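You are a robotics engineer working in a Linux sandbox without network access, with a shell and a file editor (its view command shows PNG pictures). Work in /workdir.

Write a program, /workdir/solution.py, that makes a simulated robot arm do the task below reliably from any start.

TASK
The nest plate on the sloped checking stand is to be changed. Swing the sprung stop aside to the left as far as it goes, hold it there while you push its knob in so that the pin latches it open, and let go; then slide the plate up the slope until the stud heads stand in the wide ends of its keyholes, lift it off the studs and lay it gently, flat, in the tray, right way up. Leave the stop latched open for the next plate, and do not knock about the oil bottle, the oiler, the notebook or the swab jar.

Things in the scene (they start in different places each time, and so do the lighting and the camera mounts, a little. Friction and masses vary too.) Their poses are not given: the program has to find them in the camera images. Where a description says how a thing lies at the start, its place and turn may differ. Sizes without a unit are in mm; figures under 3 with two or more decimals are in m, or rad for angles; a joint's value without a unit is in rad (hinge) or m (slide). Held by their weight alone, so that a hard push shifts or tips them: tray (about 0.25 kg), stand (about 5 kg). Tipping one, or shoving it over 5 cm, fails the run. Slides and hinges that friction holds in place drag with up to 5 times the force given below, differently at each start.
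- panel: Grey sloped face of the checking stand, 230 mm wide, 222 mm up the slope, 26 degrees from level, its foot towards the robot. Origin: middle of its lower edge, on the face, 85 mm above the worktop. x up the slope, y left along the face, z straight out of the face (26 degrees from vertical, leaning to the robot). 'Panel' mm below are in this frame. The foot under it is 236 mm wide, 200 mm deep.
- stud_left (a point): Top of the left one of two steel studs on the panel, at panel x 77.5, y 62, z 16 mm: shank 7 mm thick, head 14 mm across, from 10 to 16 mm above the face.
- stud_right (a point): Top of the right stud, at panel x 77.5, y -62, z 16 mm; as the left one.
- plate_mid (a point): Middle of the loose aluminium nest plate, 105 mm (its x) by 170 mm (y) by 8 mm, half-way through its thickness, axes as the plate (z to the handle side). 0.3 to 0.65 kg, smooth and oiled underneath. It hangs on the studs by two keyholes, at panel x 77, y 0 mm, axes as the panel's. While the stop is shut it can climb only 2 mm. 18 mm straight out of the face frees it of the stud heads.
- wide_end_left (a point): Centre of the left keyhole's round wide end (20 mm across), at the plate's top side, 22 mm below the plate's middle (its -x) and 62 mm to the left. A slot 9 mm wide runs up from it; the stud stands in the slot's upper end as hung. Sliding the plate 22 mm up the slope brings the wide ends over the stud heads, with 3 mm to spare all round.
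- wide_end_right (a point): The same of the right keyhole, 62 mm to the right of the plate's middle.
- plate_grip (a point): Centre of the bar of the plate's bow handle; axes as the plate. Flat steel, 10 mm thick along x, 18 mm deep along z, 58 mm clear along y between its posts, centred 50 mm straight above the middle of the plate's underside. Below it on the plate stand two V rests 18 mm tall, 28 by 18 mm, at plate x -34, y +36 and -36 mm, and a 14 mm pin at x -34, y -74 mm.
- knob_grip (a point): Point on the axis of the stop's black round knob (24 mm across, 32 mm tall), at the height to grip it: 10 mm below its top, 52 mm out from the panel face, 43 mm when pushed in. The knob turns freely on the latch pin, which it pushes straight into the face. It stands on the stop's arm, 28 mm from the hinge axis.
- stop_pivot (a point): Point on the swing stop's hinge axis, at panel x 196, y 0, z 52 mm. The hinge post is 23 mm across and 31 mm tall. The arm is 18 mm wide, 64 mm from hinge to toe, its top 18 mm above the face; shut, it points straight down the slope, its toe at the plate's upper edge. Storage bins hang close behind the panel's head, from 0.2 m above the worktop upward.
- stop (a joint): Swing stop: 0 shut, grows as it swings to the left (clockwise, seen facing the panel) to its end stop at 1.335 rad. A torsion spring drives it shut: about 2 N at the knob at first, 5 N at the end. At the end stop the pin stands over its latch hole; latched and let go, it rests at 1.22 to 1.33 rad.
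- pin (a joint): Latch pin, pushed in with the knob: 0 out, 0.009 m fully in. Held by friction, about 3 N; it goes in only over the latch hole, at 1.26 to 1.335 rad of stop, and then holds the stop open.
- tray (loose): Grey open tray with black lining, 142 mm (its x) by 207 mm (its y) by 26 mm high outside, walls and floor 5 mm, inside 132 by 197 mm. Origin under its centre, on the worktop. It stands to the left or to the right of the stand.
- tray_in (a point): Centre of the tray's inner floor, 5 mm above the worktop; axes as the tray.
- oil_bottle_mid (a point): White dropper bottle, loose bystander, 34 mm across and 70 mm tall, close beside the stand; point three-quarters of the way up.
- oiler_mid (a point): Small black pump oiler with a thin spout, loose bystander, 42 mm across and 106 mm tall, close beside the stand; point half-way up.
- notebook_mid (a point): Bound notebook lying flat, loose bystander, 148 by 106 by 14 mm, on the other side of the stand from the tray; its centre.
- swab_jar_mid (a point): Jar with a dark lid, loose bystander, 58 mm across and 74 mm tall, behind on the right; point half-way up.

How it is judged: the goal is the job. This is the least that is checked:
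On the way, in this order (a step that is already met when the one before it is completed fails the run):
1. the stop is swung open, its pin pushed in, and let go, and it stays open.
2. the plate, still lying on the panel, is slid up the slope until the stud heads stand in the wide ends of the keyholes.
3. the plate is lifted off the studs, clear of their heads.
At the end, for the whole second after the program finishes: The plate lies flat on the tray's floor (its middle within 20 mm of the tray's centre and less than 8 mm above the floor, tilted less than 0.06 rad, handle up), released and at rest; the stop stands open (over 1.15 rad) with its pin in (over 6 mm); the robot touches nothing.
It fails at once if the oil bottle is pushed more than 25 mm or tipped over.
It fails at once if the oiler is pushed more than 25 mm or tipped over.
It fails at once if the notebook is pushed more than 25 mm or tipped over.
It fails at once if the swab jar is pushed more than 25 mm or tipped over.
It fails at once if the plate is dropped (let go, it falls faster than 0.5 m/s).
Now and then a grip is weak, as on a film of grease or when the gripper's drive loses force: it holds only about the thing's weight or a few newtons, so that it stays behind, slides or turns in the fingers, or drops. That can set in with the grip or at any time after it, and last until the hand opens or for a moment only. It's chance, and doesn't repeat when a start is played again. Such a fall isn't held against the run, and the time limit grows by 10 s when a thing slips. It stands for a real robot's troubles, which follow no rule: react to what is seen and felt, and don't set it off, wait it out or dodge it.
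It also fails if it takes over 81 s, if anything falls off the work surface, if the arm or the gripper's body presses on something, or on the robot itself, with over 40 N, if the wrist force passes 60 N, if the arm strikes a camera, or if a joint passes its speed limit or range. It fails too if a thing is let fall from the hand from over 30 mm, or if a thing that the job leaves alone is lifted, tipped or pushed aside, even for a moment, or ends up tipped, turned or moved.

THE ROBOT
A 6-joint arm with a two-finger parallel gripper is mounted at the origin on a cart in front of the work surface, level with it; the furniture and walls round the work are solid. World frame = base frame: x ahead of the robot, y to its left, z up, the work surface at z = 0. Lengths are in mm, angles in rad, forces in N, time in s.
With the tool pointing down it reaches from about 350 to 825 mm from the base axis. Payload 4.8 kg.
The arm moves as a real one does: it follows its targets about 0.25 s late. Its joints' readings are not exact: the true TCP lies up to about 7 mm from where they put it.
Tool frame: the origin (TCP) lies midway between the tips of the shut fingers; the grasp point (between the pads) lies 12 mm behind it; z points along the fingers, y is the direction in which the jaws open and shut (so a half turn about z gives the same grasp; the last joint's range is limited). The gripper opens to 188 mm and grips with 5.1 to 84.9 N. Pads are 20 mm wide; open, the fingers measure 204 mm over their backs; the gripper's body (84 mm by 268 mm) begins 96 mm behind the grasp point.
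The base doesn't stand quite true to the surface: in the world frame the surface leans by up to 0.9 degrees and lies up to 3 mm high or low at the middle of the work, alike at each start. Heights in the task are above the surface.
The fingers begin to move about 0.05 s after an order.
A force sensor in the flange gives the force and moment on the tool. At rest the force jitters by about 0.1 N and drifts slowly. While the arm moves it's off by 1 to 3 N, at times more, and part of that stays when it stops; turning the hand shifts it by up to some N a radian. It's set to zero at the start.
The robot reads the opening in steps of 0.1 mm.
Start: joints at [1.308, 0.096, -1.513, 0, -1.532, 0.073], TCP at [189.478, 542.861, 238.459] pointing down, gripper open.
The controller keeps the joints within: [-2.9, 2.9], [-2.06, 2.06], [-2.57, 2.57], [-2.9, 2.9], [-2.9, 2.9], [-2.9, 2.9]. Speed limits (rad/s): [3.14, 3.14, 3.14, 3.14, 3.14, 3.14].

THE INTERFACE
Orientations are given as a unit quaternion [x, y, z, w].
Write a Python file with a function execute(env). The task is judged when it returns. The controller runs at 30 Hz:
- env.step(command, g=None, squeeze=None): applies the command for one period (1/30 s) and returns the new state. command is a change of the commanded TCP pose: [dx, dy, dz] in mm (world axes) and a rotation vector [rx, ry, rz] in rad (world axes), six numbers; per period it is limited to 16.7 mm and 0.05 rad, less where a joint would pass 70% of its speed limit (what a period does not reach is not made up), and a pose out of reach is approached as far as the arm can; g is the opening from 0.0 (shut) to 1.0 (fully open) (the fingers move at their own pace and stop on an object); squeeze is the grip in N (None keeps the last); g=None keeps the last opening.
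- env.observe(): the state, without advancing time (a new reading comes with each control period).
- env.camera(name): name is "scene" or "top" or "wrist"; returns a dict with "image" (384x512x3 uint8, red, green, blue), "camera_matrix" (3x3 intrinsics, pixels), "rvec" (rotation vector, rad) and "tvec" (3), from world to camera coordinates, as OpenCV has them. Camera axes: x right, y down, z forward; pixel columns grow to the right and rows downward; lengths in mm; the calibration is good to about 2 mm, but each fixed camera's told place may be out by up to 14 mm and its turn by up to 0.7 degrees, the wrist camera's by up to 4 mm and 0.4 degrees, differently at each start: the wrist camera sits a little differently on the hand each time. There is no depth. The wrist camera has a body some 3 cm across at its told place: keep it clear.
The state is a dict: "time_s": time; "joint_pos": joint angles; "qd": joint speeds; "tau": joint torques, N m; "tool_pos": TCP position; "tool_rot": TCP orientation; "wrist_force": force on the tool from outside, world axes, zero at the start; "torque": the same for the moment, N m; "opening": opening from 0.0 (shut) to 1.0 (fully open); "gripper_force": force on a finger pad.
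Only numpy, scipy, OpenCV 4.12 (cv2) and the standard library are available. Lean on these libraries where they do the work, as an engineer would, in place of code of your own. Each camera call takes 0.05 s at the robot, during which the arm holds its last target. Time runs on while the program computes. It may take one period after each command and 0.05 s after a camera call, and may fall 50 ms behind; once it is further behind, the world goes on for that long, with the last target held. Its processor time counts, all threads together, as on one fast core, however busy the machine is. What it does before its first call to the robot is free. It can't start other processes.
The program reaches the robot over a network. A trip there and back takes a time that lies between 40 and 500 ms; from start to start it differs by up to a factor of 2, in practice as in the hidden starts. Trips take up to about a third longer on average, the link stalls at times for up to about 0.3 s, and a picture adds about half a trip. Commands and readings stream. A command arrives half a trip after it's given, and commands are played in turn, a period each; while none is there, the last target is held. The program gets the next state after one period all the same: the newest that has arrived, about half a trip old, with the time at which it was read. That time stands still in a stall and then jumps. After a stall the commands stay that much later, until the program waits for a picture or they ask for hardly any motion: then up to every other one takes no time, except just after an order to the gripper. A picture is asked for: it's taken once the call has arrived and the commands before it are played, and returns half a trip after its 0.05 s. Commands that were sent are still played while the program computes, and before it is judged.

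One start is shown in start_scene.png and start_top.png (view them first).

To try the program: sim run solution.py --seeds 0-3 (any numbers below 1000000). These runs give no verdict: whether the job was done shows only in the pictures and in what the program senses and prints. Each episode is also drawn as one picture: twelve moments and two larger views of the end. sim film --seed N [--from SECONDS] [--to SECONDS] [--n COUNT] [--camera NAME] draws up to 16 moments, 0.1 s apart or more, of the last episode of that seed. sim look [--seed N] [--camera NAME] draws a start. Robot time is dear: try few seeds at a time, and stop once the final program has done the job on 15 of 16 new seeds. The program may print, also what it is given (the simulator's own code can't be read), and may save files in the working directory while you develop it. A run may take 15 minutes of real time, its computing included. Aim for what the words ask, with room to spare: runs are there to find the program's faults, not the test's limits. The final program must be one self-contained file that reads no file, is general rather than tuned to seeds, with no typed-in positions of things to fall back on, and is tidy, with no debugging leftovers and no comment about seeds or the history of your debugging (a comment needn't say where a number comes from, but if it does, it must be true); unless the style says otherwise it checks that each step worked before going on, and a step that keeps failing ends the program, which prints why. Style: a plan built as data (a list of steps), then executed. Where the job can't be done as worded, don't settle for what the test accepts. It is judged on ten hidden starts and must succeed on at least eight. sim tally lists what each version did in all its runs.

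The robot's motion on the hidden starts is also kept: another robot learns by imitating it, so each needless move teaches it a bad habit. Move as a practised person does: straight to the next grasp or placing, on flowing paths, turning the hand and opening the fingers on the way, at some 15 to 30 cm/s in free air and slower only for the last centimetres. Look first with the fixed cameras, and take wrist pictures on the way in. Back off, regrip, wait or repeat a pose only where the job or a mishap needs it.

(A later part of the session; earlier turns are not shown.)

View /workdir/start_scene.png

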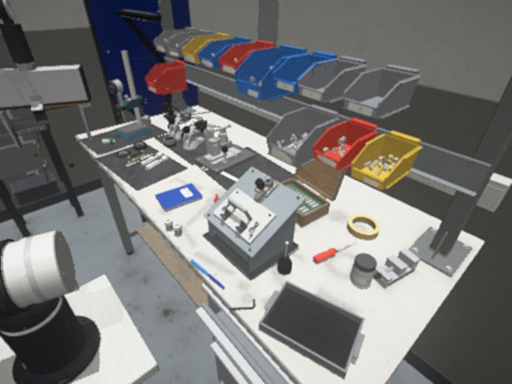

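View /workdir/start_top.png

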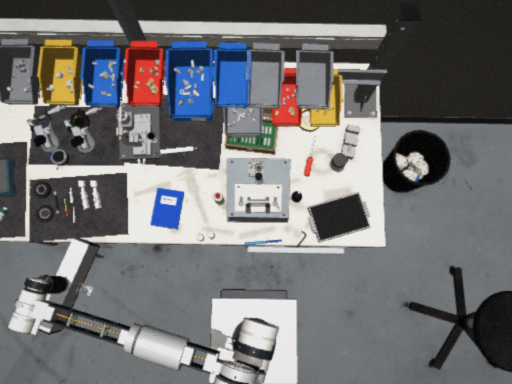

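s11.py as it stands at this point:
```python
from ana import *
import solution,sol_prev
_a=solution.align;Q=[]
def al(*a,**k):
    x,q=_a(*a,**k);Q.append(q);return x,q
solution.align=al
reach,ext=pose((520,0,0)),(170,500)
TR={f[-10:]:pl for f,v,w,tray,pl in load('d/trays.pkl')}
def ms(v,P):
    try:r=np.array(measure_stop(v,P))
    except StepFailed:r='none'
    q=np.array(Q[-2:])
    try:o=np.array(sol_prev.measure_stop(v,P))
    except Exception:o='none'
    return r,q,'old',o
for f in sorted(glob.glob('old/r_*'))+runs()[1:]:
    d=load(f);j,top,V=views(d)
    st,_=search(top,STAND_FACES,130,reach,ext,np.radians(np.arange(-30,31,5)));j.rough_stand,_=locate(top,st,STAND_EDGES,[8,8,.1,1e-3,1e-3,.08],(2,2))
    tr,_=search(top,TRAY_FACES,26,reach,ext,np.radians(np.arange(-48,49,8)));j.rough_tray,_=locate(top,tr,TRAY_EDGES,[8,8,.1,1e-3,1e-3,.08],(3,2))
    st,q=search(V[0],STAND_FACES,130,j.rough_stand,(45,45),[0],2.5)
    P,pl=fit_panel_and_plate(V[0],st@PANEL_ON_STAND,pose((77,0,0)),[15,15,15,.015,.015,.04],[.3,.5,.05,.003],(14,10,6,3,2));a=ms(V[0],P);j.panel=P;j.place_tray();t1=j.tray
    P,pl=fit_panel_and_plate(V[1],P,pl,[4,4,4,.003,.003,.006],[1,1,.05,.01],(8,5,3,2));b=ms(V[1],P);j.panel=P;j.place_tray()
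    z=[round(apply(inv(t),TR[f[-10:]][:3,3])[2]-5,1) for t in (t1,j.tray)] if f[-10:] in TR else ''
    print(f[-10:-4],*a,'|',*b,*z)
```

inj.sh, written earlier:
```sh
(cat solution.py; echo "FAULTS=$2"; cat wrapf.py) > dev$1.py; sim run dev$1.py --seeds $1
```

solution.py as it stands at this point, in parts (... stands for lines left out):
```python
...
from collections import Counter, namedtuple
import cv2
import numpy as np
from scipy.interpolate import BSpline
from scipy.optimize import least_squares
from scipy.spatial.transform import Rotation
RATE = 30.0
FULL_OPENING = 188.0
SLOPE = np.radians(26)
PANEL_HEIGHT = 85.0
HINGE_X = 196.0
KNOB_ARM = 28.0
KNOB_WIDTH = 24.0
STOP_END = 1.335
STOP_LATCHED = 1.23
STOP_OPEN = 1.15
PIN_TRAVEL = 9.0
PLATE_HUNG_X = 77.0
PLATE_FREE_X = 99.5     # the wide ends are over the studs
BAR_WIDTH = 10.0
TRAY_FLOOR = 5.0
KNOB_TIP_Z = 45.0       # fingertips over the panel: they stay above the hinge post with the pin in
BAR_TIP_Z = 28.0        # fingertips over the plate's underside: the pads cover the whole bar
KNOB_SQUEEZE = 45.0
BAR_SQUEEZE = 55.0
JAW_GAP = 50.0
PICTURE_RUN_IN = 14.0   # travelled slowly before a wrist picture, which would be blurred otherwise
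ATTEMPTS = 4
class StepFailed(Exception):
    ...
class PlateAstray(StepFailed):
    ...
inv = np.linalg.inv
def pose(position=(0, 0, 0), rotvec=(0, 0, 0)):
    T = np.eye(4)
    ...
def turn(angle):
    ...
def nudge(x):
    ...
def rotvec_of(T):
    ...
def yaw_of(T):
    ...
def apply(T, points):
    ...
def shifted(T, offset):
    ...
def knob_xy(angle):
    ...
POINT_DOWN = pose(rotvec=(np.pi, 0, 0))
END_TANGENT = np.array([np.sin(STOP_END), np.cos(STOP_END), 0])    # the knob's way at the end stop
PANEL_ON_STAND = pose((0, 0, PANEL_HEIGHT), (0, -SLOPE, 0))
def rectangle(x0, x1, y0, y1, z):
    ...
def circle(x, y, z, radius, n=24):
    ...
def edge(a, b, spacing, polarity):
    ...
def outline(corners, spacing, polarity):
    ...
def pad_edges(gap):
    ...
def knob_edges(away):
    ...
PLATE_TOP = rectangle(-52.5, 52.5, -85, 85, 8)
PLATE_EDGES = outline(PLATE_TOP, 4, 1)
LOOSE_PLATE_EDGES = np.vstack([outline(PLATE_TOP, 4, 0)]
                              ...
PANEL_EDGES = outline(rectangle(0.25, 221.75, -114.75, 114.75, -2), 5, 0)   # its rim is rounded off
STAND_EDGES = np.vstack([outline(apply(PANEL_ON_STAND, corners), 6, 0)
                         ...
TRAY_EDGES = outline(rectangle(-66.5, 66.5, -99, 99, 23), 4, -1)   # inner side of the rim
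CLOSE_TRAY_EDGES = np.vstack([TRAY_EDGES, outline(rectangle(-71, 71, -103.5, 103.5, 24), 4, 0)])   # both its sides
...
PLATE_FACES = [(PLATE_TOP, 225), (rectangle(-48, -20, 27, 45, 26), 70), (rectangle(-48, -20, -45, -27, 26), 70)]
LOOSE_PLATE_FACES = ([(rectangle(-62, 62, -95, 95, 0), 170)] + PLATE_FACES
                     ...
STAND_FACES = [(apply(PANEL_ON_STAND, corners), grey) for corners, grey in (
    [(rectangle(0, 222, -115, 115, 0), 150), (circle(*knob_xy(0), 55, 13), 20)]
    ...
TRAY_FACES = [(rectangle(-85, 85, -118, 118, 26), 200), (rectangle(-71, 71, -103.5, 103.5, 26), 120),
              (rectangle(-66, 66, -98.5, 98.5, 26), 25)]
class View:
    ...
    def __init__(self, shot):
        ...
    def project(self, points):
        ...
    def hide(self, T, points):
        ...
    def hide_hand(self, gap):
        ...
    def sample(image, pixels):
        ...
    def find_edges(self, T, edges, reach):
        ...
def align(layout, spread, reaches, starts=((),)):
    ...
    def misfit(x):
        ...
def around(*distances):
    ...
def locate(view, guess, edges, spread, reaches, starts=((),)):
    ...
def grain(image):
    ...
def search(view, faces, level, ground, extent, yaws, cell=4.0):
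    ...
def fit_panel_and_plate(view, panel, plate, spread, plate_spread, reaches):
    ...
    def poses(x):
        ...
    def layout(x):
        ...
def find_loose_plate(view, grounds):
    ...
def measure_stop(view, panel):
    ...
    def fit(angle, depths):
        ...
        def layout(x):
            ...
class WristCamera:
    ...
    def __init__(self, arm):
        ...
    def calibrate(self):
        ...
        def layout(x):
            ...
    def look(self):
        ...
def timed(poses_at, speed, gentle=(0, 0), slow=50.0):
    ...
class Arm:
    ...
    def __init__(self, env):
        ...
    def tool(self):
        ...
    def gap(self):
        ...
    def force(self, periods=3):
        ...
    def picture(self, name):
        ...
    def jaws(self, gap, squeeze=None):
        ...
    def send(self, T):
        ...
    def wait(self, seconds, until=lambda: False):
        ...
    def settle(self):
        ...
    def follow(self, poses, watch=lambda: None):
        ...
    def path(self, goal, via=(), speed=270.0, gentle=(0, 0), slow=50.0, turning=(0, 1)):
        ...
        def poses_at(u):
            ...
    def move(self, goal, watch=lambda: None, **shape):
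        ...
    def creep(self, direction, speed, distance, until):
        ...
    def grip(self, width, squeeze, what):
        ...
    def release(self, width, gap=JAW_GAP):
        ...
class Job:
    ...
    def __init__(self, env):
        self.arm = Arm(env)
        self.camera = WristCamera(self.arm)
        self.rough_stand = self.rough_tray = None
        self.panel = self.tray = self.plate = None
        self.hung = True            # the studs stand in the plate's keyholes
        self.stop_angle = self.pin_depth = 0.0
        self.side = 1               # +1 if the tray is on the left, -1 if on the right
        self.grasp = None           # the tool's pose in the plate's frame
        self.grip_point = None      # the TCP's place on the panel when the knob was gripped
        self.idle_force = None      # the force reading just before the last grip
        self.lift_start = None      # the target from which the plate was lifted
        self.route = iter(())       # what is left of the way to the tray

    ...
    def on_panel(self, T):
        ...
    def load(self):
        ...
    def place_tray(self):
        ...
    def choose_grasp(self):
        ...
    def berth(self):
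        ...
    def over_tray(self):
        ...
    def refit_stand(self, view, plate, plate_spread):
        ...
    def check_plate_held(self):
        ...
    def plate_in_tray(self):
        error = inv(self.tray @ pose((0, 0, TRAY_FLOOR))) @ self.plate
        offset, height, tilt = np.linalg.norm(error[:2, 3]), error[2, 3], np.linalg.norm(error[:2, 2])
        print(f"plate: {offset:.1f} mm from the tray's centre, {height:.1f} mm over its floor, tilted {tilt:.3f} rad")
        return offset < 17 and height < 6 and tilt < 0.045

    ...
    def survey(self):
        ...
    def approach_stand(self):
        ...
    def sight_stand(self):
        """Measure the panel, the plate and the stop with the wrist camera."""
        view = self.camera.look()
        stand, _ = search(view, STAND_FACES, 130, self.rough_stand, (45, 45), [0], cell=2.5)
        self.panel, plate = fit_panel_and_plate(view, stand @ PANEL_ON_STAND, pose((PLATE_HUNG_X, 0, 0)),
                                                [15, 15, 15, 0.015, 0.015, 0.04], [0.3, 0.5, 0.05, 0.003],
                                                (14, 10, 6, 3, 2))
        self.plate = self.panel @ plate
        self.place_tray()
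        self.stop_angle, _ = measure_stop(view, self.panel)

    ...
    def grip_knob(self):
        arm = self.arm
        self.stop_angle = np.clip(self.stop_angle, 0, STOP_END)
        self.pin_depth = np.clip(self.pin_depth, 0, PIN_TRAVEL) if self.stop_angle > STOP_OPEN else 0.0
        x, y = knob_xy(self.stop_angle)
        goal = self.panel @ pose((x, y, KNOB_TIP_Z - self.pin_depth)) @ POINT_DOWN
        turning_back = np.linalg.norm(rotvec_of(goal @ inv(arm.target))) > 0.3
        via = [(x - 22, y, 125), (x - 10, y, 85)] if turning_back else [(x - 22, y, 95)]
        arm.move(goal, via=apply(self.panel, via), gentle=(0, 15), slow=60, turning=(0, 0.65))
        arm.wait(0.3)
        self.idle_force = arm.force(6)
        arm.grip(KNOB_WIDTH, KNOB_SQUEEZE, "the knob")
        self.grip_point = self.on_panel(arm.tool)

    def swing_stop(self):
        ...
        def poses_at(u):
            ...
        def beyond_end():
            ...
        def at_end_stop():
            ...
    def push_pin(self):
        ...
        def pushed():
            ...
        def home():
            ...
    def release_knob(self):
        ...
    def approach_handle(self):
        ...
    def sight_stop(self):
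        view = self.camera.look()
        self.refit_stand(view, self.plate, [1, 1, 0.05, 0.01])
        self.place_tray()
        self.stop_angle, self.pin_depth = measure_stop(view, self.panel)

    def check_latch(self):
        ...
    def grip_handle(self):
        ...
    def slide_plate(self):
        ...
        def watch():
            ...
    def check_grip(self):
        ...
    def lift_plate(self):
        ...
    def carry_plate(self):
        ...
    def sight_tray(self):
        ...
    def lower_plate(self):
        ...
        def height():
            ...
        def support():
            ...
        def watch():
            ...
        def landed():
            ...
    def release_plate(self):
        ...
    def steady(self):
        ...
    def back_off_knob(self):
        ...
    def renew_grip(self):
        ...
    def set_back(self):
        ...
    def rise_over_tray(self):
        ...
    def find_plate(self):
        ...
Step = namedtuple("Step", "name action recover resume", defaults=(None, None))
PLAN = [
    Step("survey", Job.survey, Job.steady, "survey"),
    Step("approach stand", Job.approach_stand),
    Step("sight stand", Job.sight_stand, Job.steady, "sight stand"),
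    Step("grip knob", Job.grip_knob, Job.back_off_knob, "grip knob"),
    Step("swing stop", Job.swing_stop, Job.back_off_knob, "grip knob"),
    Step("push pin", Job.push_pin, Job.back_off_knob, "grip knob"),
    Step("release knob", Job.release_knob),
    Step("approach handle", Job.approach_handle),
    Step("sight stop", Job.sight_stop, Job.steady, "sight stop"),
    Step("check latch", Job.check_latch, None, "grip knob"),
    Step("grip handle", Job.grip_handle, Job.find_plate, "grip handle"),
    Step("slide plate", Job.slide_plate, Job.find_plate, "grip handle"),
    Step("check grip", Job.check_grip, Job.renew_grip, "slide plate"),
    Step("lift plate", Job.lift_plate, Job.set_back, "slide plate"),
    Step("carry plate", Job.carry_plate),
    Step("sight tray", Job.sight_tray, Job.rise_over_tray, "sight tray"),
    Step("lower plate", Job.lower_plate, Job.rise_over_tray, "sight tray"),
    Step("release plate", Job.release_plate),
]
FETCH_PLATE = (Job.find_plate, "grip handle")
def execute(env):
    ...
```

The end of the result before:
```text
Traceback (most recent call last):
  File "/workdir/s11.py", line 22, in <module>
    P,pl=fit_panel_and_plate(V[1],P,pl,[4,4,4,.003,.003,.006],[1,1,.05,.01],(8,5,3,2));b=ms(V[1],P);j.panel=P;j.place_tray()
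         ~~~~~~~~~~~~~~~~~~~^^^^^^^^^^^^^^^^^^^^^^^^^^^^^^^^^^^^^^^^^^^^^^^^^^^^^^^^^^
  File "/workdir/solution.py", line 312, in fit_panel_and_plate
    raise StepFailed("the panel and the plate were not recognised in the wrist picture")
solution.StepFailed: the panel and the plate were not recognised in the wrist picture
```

```bash
cd /workdir && sed -i 's/^    P,pl=fit_panel_and_plate(V\[1\],P,pl,\(.*\));b=ms/    try:P,pl=fit_panel_and_plate(V[1],P,pl,\1)\n    except StepFailed: print(f,"skip",[n for n,_ in d["marks"]][:9]);continue\n    b=ms/' s11.py && python3 s11.py
```

```text
old/r_1799214104103.pkl skip ['grip', 'swing', 'over', 'push', 'unload', 'rel', 'move', 'grip2', 'slide']
111271 [-0.    4.79] [0.96 0.1 ] old [-0.03  5.67] | [1.23 2.59] [0. 1.] old [1.23 2.59]
399615 [-0.    1.97] [0.98 0.31] old [-0.02  2.94] | [1.23 9.1 ] [0.29 0.98] old [1.23 9.1 ] -0.3 1.3
409111 [-0.   -0.76] [0.96 0.15] old [-0.02  1.77] | [1.23 9.1 ] [0.38 1.  ] old [1.23 9.1 ] -1.8 -0.8
667948 [-0.    1.53] [0.98 0.08] old [-0.01  2.21] | [1.23 8.93] [0.21 0.98] old [1.23 8.93] 1.2 0.2
668003 [-0.   -0.86] [0.98 0.19] old [-0.02  1.21] | [1.23 9.29] [0.35 0.98] old [1.23 9.29] -1.2 -0.6
671101 [-0.    0.15] [0.96 0.12] old [-0.02  0.97] | [1.23 8.65] [0.25 0.98] old [1.23 8.65] 0.1 -0.1
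715571 [-0.    1.73] [1.   0.42] old [-0.02  3.67] | [1.23 9.52] [0.29 1.  ] old [1.23 9.52]
868262 [-0.    1.79] [0.98 0.48] old [-0.02  3.39] | [1.23 9.32] [0.17 0.98] old [1.23 9.32] 1.0 0.4
871108 [-0.    2.53] [0.98 0.08] old [-0.02  3.25] | [1.23 8.58] [0.19 0.98] old [1.23 8.58] 0.4 0.2
873714 [-0.    1.37] [1.  0.1] old [-0.02  2.15] | [1.23 8.74] [0.19 0.98] old [1.23 8.74] 1.4 0.6
986163 [-0.    7.66] [1.   0.17] old [-0.02  8.31] | [1.23 4.94] [0.31 1.  ] old [1.23 4.94]
039020 [-0.    0.33] [0.98 0.1 ] old [-0.03  1.24] | [1.23 9.54] [0.23 0.96] old [1.23 9.54]
098910 [-0.   -0.15] [1.   0.33] old [-0.02  1.26] | [-0.   -0.46] [0.96 0.19] old [-0.02 -0.35]
158100 [-0.    7.12] [0.92 0.1 ] old [-0.01  8.91] | [ 1.23 11.42] [0.19 0.88] old [ 1.23 11.42]
236267 [-0.   -1.86] [0.94 0.27] old [-0.02  0.02] | [1.23 9.61] [0.33 1.  ] old [1.23 9.61] -0.3 0.1
238181 [-0.   -2.02] [0.9  0.19] old [-0.02 -1.27] | [1.23 9.  ] [0.42 1.  ] old [1.23 9.  ] -1.6 -0.6
242489 [-0.   -2.56] [0.94 0.38] old [-0.02 -0.41] | [1.23 9.18] [0.4 1. ] old [1.23 9.18] -2.3 -1.6
250777 [-0.01  5.63] [0.81 0.21] old [-0.06 11.11] | [ 1.23 10.78] [0.1  0.81] old [ 1.23 10.33] 0.5 0.3
263704 [-0.    1.27] [0.94 0.27] old [-0.03  1.31] | [1.23 7.82] [0.25 0.96] old [1.23 7.82] 0.7 -0.5
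264923 [-0.    1.24] [0.94 0.12] old [-0.03  3.99] | [1.23 8.21] [0.29 1.  ] old [1.23 8.21] -1.9 -0.3
268880 [-0.01  6.61] [0.96 0.17] old [-0.05  9.49] | [1.23 9.02] [0.12 0.96] old [1.23 9.02] -0.7 0.4
277959 [-0.01  0.19] [0.81 0.  ] old [-0.06  5.06] | [1.23 9.32] [0.23 0.96] old [1.23 9.32] 4.4 2.2
412800 [-0.   -1.63] [0.9  0.27] old [-0.01 -1.2 ] | [ 1.23 10.1 ] [0.19 0.98] old [ 1.23 10.1 ] -1.1 -1.3
413993 [-0.   -1.49] [0.94 0.33] old [-0.01 -0.85] | [1.23 9.21] [0.08 1.  ] old [1.23 9.21] -1.4 -0.3
415089 [-0.01  2.82] [0.96 0.06] old [-0.04  4.08] | [1.23 9.63] [0.29 0.94] old [1.23 9.63] 2.0 -0.4
417584 [-0.01  6.51] [0.9  0.25] old [-0.04  7.8 ] | [ 1.23 10.34] [0.21 1.  ] old [ 1.23 10.34] -1.8 -0.3
266759 [-0.   -2.58] [0.94 0.31] old [-0.01 -2.02] | [1.23 9.19] [0.25 1.  ] old [1.23 9.19] -0.2 1.3
270046 [-0.   -2.97] [0.92 0.17] old [-0.02 -3.24] | [1.23 7.17] [0.19 0.98] old [1.23 7.17] -0.1 1.5
270132 [-0.   -0.97] [1.   0.19] old [-0.02 -0.3 ] | [1.23 9.42] [0.1 1. ] old [1.23 9.42] -0.6 0.2
273373 [ 0.   -3.87] [0.92 0.23] old [ 0.02 -2.48] | [1.22 9.68] [0.08 0.96] old [1.22 9.68] 2.1 2.4
491887 [-0.    2.02] [1.   0.12] old [-0.01  3.45] | [1.23 8.45] [0.27 0.98] old [1.23 8.45] -1.1 -2.5
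113858 [-0.    2.15] [0.92 0.27] old [-0.02  3.97] | [1.23 9.23] [0.33 1.  ] old [1.23 9.23]
```

```bash
cd /workdir && python3 - <<'E'
exec(open('ed.py').read())
rep("""        self.place_tray()
        self.stop_angle, self.pin_depth""","""        if not self.stop_sighted:   # after a mishap the stand may have been pushed, and tells nothing of the tray
            self.place_tray()
        self.stop_sighted = True
        self.stop_angle, self.pin_depth""")
rep("""        self.side = 1               #""","""        self.stop_sighted = False   # the stop has been looked at since it was handled
        self.side = 1               #""")
rep("""        return offset < 17 and height < 6 and tilt < 0.045""","""        return offset < 17 and height < 10 and tilt < 0.06    # on the rim it is 21 mm up, or tilted over 0.12 rad""")
rep("""        self.stop_angle = np.clip(self.stop_angle, 0, STOP_END)
""","")
save()
E
awk 'length>120' solution.py; cat inj.sh; bash inj.sh 509 "[('swing stop',10,200,dict(g=50/188))]"
```

```text
(cat solution.py; echo "FAULTS=$2"; cat wrapf.py) > dev$1.py; sim run dev$1.py --seeds $1
seed 509: ran (34.97 s, 0.74 s of it while the program computed)
  peaks (forces smoothed over 0.04 s; joint_speed as a share of its limit): {'wrist_N': 12.83, 'joint_speed': 0.39}
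  printed:
    swing stop: the end stop was not felt
    grip knob: the jaws closed to 50.0 mm, not on the knob
    stop: 1.23 rad open, pin 8.7 mm in
    plate: 0.8 mm from the tray's centre, -1.5 mm over its floor, tilted 0.008 rad
    Done: the stop is latched open and the plate lies in the tray.
    d/r_1799217299081.pkl
seed 509 drawn, picture: /workdir/pics/film_76_509.png
1 run
```

```bash
cd /workdir && sim run solution.py --seeds 600-605
```

```text
seed 600: ran (26.12 s, 0.61 s of it while the program computed)
  peaks (forces smoothed over 0.04 s; joint_speed as a share of its limit): {'wrist_N': 19.26, 'joint_speed': 0.37}
  printed:
    stop: 1.23 rad open, pin 9.4 mm in
    plate: 0.6 mm from the tray's centre, 0.8 mm over its floor, tilted 0.012 rad
    Done: the stop is latched open and the plate lies in the tray.
seed 601: ran (25.62 s, 0.43 s of it while the program computed)
  peaks (forces smoothed over 0.04 s; joint_speed as a share of its limit): {'wrist_N': 14.2, 'joint_speed': 0.38}
  printed:
    stop: 1.23 rad open, pin 9.2 mm in
    plate: 0.8 mm from the tray's centre, 0.8 mm over its floor, tilted 0.013 rad
    Done: the stop is latched open and the plate lies in the tray.
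seed 602: ran (23.97 s, 0.33 s of it while the program computed)
  peaks (forces smoothed over 0.04 s; joint_speed as a share of its limit): {'wrist_N': 16.66, 'joint_speed': 0.4}
  printed:
    stop: 1.23 rad open, pin 9.3 mm in
    plate: 1.0 mm from the tray's centre, 0.5 mm over its floor, tilted 0.007 rad
    Done: the stop is latched open and the plate lies in the tray.
seed 603: ran (26.09 s, 0.38 s of it while the program computed)
  peaks (forces smoothed over 0.04 s; joint_speed as a share of its limit): {'wrist_N': 20.01, 'joint_speed': 0.43}
  printed:
    stop: 1.23 rad open, pin 9.7 mm in
    plate: 0.6 mm from the tray's centre, -1.9 mm over its floor, tilted 0.007 rad
    Done: the stop is latched open and the plate lies in the tray.
seed 604: ran (24.63 s, 0.6 s of it while the program computed)
  peaks (forces smoothed over 0.04 s; joint_speed as a share of its limit): {'wrist_N': 13.69, 'joint_speed': 0.4}
  printed:
    stop: 1.23 rad open, pin 9.8 mm in
    plate: 0.9 mm from the tray's centre, 0.9 mm over its floor, tilted 0.003 rad
    Done: the stop is latched open and the plate lies in the tray.
seed 605: ran (24.26 s, 0.53 s of it while the program computed)
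  peaks (forces smoothed over 0.04 s; joint_speed as a share of its limit): {'wrist_N': 18.18, 'joint_speed': 0.4}
  printed:
    stop: 1.23 rad open, pin 9.1 mm in
    plate: 0.8 mm from the tray's centre, -0.6 mm over its floor, tilted 0.007 rad
    Done: the stop is latched open and the plate lies in the tray.
seed 600 drawn, picture: /workdir/pics/film_82_600.png
seed 601 drawn, picture: /workdir/pics/film_82_601.png
seed 602 drawn, picture: /workdir/pics/film_82_602.png
seed 603 drawn, picture: /workdir/pics/film_82_603.png
seed 604 drawn, picture: /workdir/pics/film_82_604.png
seed 605 drawn, picture: /workdir/pics/film_82_605.png
6 run
```

```bash
cd /workdir && sim run solution.py --seeds 606-610
```

```text
seed 606: ran (25.03 s, 0.45 s of it while the program computed)
  peaks (forces smoothed over 0.04 s; joint_speed as a share of its limit): {'wrist_N': 15.23, 'joint_speed': 0.42}
  printed:
    stop: 1.23 rad open, pin 9.9 mm in
    plate: 1.1 mm from the tray's centre, 2.4 mm over its floor, tilted 0.015 rad
    Done: the stop is latched open and the plate lies in the tray.
seed 607: ran (26.17 s, 0.53 s of it while the program computed)
  peaks (forces smoothed over 0.04 s; joint_speed as a share of its limit): {'wrist_N': 15.72, 'joint_speed': 0.39}
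  printed:
    stop: 1.23 rad open, pin 9.2 mm in
    plate: 0.8 mm from the tray's centre, -0.9 mm over its floor, tilted 0.004 rad
    Done: the stop is latched open and the plate lies in the tray.
seed 608: ran (26.3 s, 0.6 s of it while the program computed)
  peaks (forces smoothed over 0.04 s; joint_speed as a share of its limit): {'wrist_N': 15.26, 'joint_speed': 0.39}
  printed:
    stop: 1.23 rad open, pin 9.3 mm in
    plate: 0.9 mm from the tray's centre, 0.7 mm over its floor, tilted 0.008 rad
    Done: the stop is latched open and the plate lies in the tray.
seed 609: ran (25.03 s, 0.61 s of it while the program computed)
  peaks (forces smoothed over 0.04 s; joint_speed as a share of its limit): {'wrist_N': 12.27, 'joint_speed': 0.38}
  printed:
    stop: 1.23 rad open, pin 10.4 mm in
    plate: 0.6 mm from the tray's centre, -1.9 mm over its floor, tilted 0.008 rad
    Done: the stop is latched open and the plate lies in the tray.
seed 610: ran (24.12 s, 0.47 s of it while the program computed)
  peaks (forces smoothed over 0.04 s; joint_speed as a share of its limit): {'wrist_N': 21.8, 'joint_speed': 0.4}
  printed:
    stop: 1.23 rad open, pin 8.9 mm in
    plate: 1.0 mm from the tray's centre, 0.5 mm over its floor, tilted 0.011 rad
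    Done: the stop is latched open and the plate lies in the tray.
seed 606 drawn, picture: /workdir/pics/film_87_606.png
seed 607 drawn, picture: /workdir/pics/film_87_607.png
seed 608 drawn, picture: /workdir/pics/film_87_608.png
seed 609 drawn, picture: /workdir/pics/film_87_609.png
seed 610 drawn, picture: /workdir/pics/film_87_610.png
5 run
```

```bash
cd /workdir && sim run solution.py --seeds 611-615
```

```text
seed 611: ran (24.49 s, 0.56 s of it while the program computed)
  peaks (forces smoothed over 0.04 s; joint_speed as a share of its limit): {'wrist_N': 15.57, 'joint_speed': 0.42}
  printed:
    stop: 1.23 rad open, pin 9.0 mm in
    plate: 0.8 mm from the tray's centre, -0.4 mm over its floor, tilted 0.007 rad
    Done: the stop is latched open and the plate lies in the tray.
seed 612: ran (24.2 s, 0.43 s of it while the program computed)
  peaks (forces smoothed over 0.04 s; joint_speed as a share of its limit): {'wrist_N': 19.58, 'joint_speed': 0.41}
  printed:
    stop: 1.23 rad open, pin 8.9 mm in
    plate: 1.2 mm from the tray's centre, 1.4 mm over its floor, tilted 0.010 rad
    Done: the stop is latched open and the plate lies in the tray.
seed 613: ran (25.31 s, 0.71 s of it while the program computed)
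  peaks (forces smoothed over 0.04 s; joint_speed as a share of its limit): {'wrist_N': 16.21, 'joint_speed': 0.4}
  printed:
    stop: 1.23 rad open, pin 9.1 mm in
    plate: 0.8 mm from the tray's centre, -0.4 mm over its floor, tilted 0.002 rad
    Done: the stop is latched open and the plate lies in the tray.
seed 614: ran (25.37 s, 0.38 s of it while the program computed)
  peaks (forces smoothed over 0.04 s; joint_speed as a share of its limit): {'wrist_N': 14.0, 'joint_speed': 0.37}
  printed:
    stop: 1.23 rad open, pin 9.0 mm in
    plate: 0.6 mm from the tray's centre, 1.2 mm over its floor, tilted 0.007 rad
    Done: the stop is latched open and the plate lies in the tray.
seed 615: ran (27.2 s, 0.72 s of it while the program computed)
  peaks (forces smoothed over 0.04 s; joint_speed as a share of its limit): {'wrist_N': 23.22, 'joint_speed': 0.4}
  printed:
    stop: 1.23 rad open, pin 9.5 mm in
    check grip: the grip has sagged to 22 N
    plate: 0.5 mm from the tray's centre, -0.7 mm over its floor, tilted 0.004 rad
    Done: the stop is latched open and the plate lies in the tray.
seed 611 drawn, picture: /workdir/pics/film_92_611.png
seed 612 drawn, picture: /workdir/pics/film_92_612.png
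seed 613 drawn, picture: /workdir/pics/film_92_613.png
seed 614 drawn, picture: /workdir/pics/film_92_614.png
seed 615 drawn, picture: /workdir/pics/film_92_615.png
5 run
```

```bash
cd /workdir && python3 - <<'E'
import cv2,glob,numpy as np
ims=[cv2.resize(cv2.imread(glob.glob(f'pics/film_*_{s}.png')[0])[675:],(900,338),interpolation=cv2.INTER_AREA) for s in range(600,616)]
for k,n in ((0,'a'),(8,'b')): cv2.imwrite(n+'.png',np.vstack([np.hstack(ims[k+i:k+i+2]) for i in range(0,8,2)]))
E
sim tally; grep -n -i "seed\|debug\|open(" solution.py; python3 -c "
import ast,re;s=open('solution.py').read();t=ast.parse(s)
names=[n.name for n in ast.walk(t) if isinstance(n,ast.FunctionDef)]+re.findall(r'^([A-Z_]+) =',s,re.M)
print([n for n in names if len(re.findall(r'\b'+n+r'\b',s))<2])"
```

View /workdir/a.png

View /workdir/b.png

```text
versions 1-9: 22 runs
version 10, dev10.py: 1 runs, on seeds 10; peak wrist force 24 N, highest fall 629 mm, largest shift of a thing to be left alone 0 mm
version 11, dev11.py: 1 runs, on seeds 11; peak wrist force 20 N, highest fall 42 mm, largest shift of a thing to be left alone 168 mm
version 12, dev.py: 8 runs, on seeds 12-19; peak wrist force 20 N, highest fall 0 mm, largest shift of a thing to be left alone 0 mm
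version 13, dev.py: 4 runs, on seeds 15,19-21; peak wrist force 22 N, highest fall 0 mm, largest shift of a thing to be left alone 0 mm
version 14, solution.py: 12 runs, on seeds 100-111; peak wrist force 19 N, highest fall 0 mm, largest shift of a thing to be left alone 0 mm
version 15, dev.py: 4 runs, on seeds 111,205,257,311; peak wrist force 19 N, highest fall 0 mm, largest shift of a thing to be left alone 0 mm
version 16, solution.py: 10 runs, on seeds 400-409; peak wrist force 23 N, highest fall 0 mm, largest shift of a thing to be left alone 0 mm
version 17, dev.py: 1 runs, on seeds 409; peak wrist force 14 N, highest fall 0 mm, largest shift of a thing to be left alone 0 mm
version 18, solution.py: 11 runs, on seeds 500-510; peak wrist force 21 N, highest fall 0 mm, largest shift of a thing to be left alone 0 mm
version 19, dev.py: 1 runs, on seeds 509; peak wrist force 13 N, highest fall 0 mm, largest shift of a thing to be left alone 0 mm
version 20, dev509.py: 1 runs, on seeds 509; peak wrist force 13 N, highest fall 0 mm, largest shift of a thing to be left alone 0 mm
version 21, solution.py as it stands: 16 runs, on seeds 600-615; peak wrist force 23 N, highest fall 0 mm, largest shift of a thing to be left alone 0 mm
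['execute']
```

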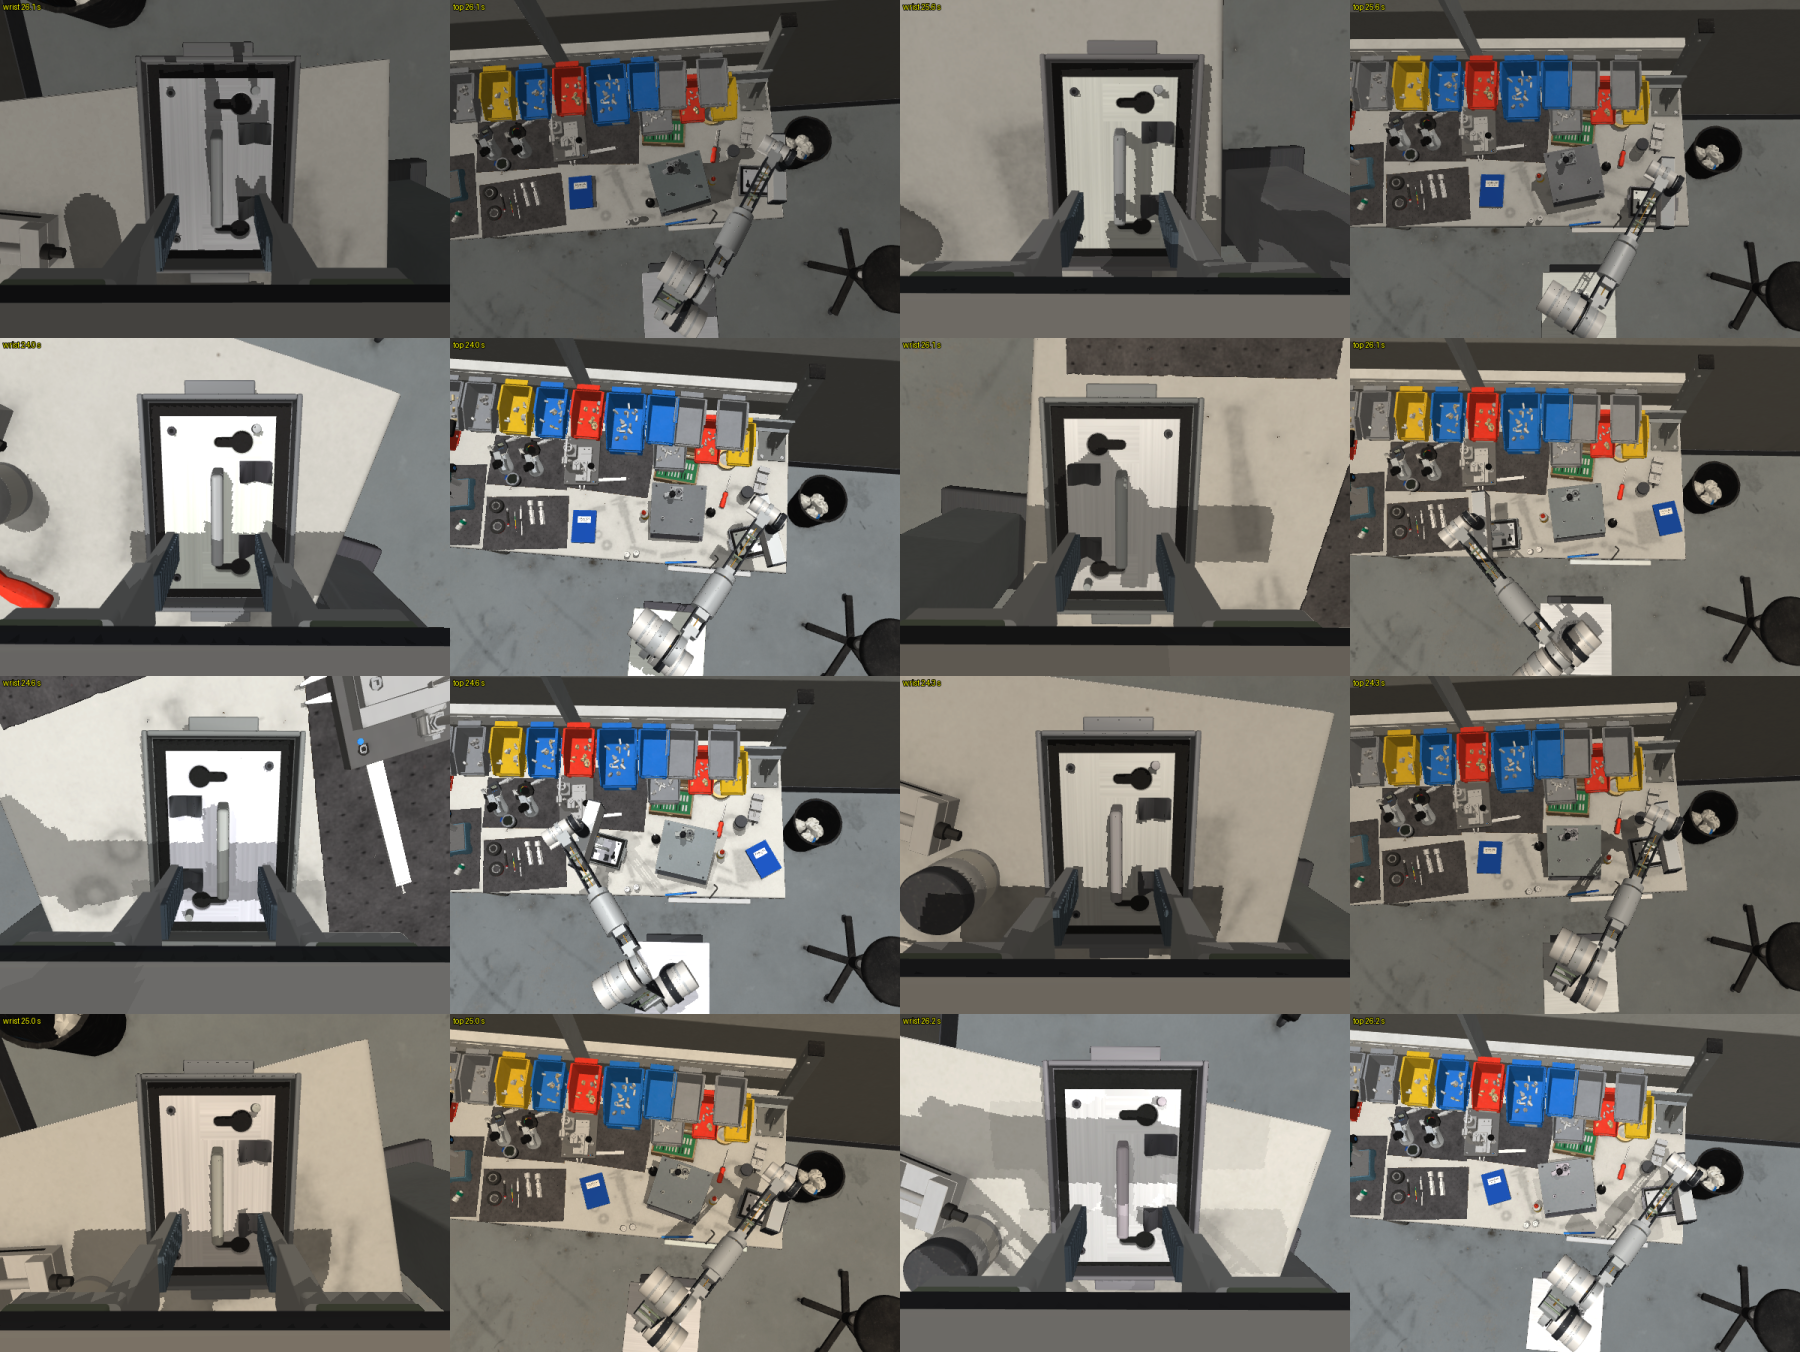

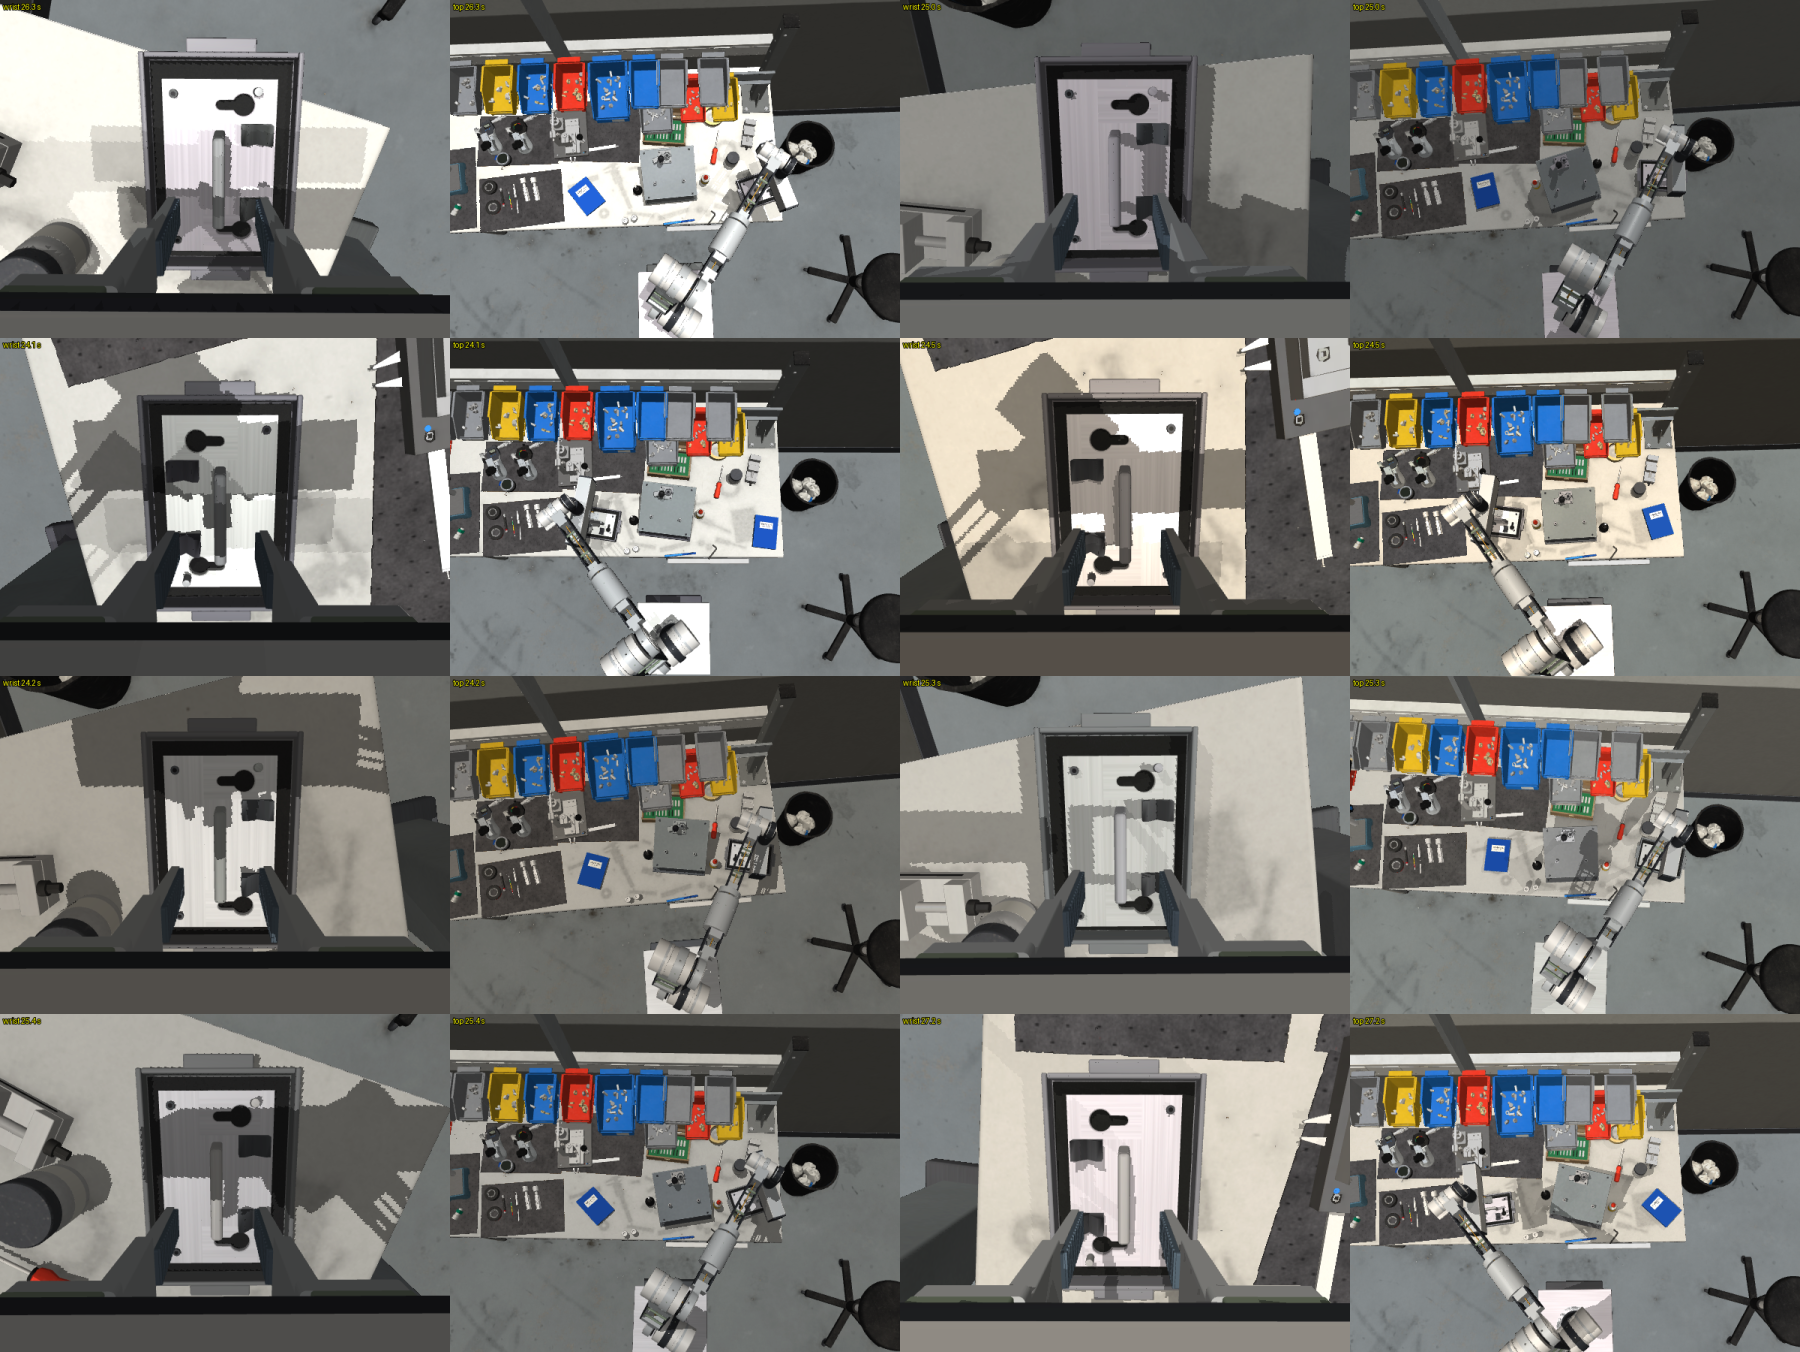

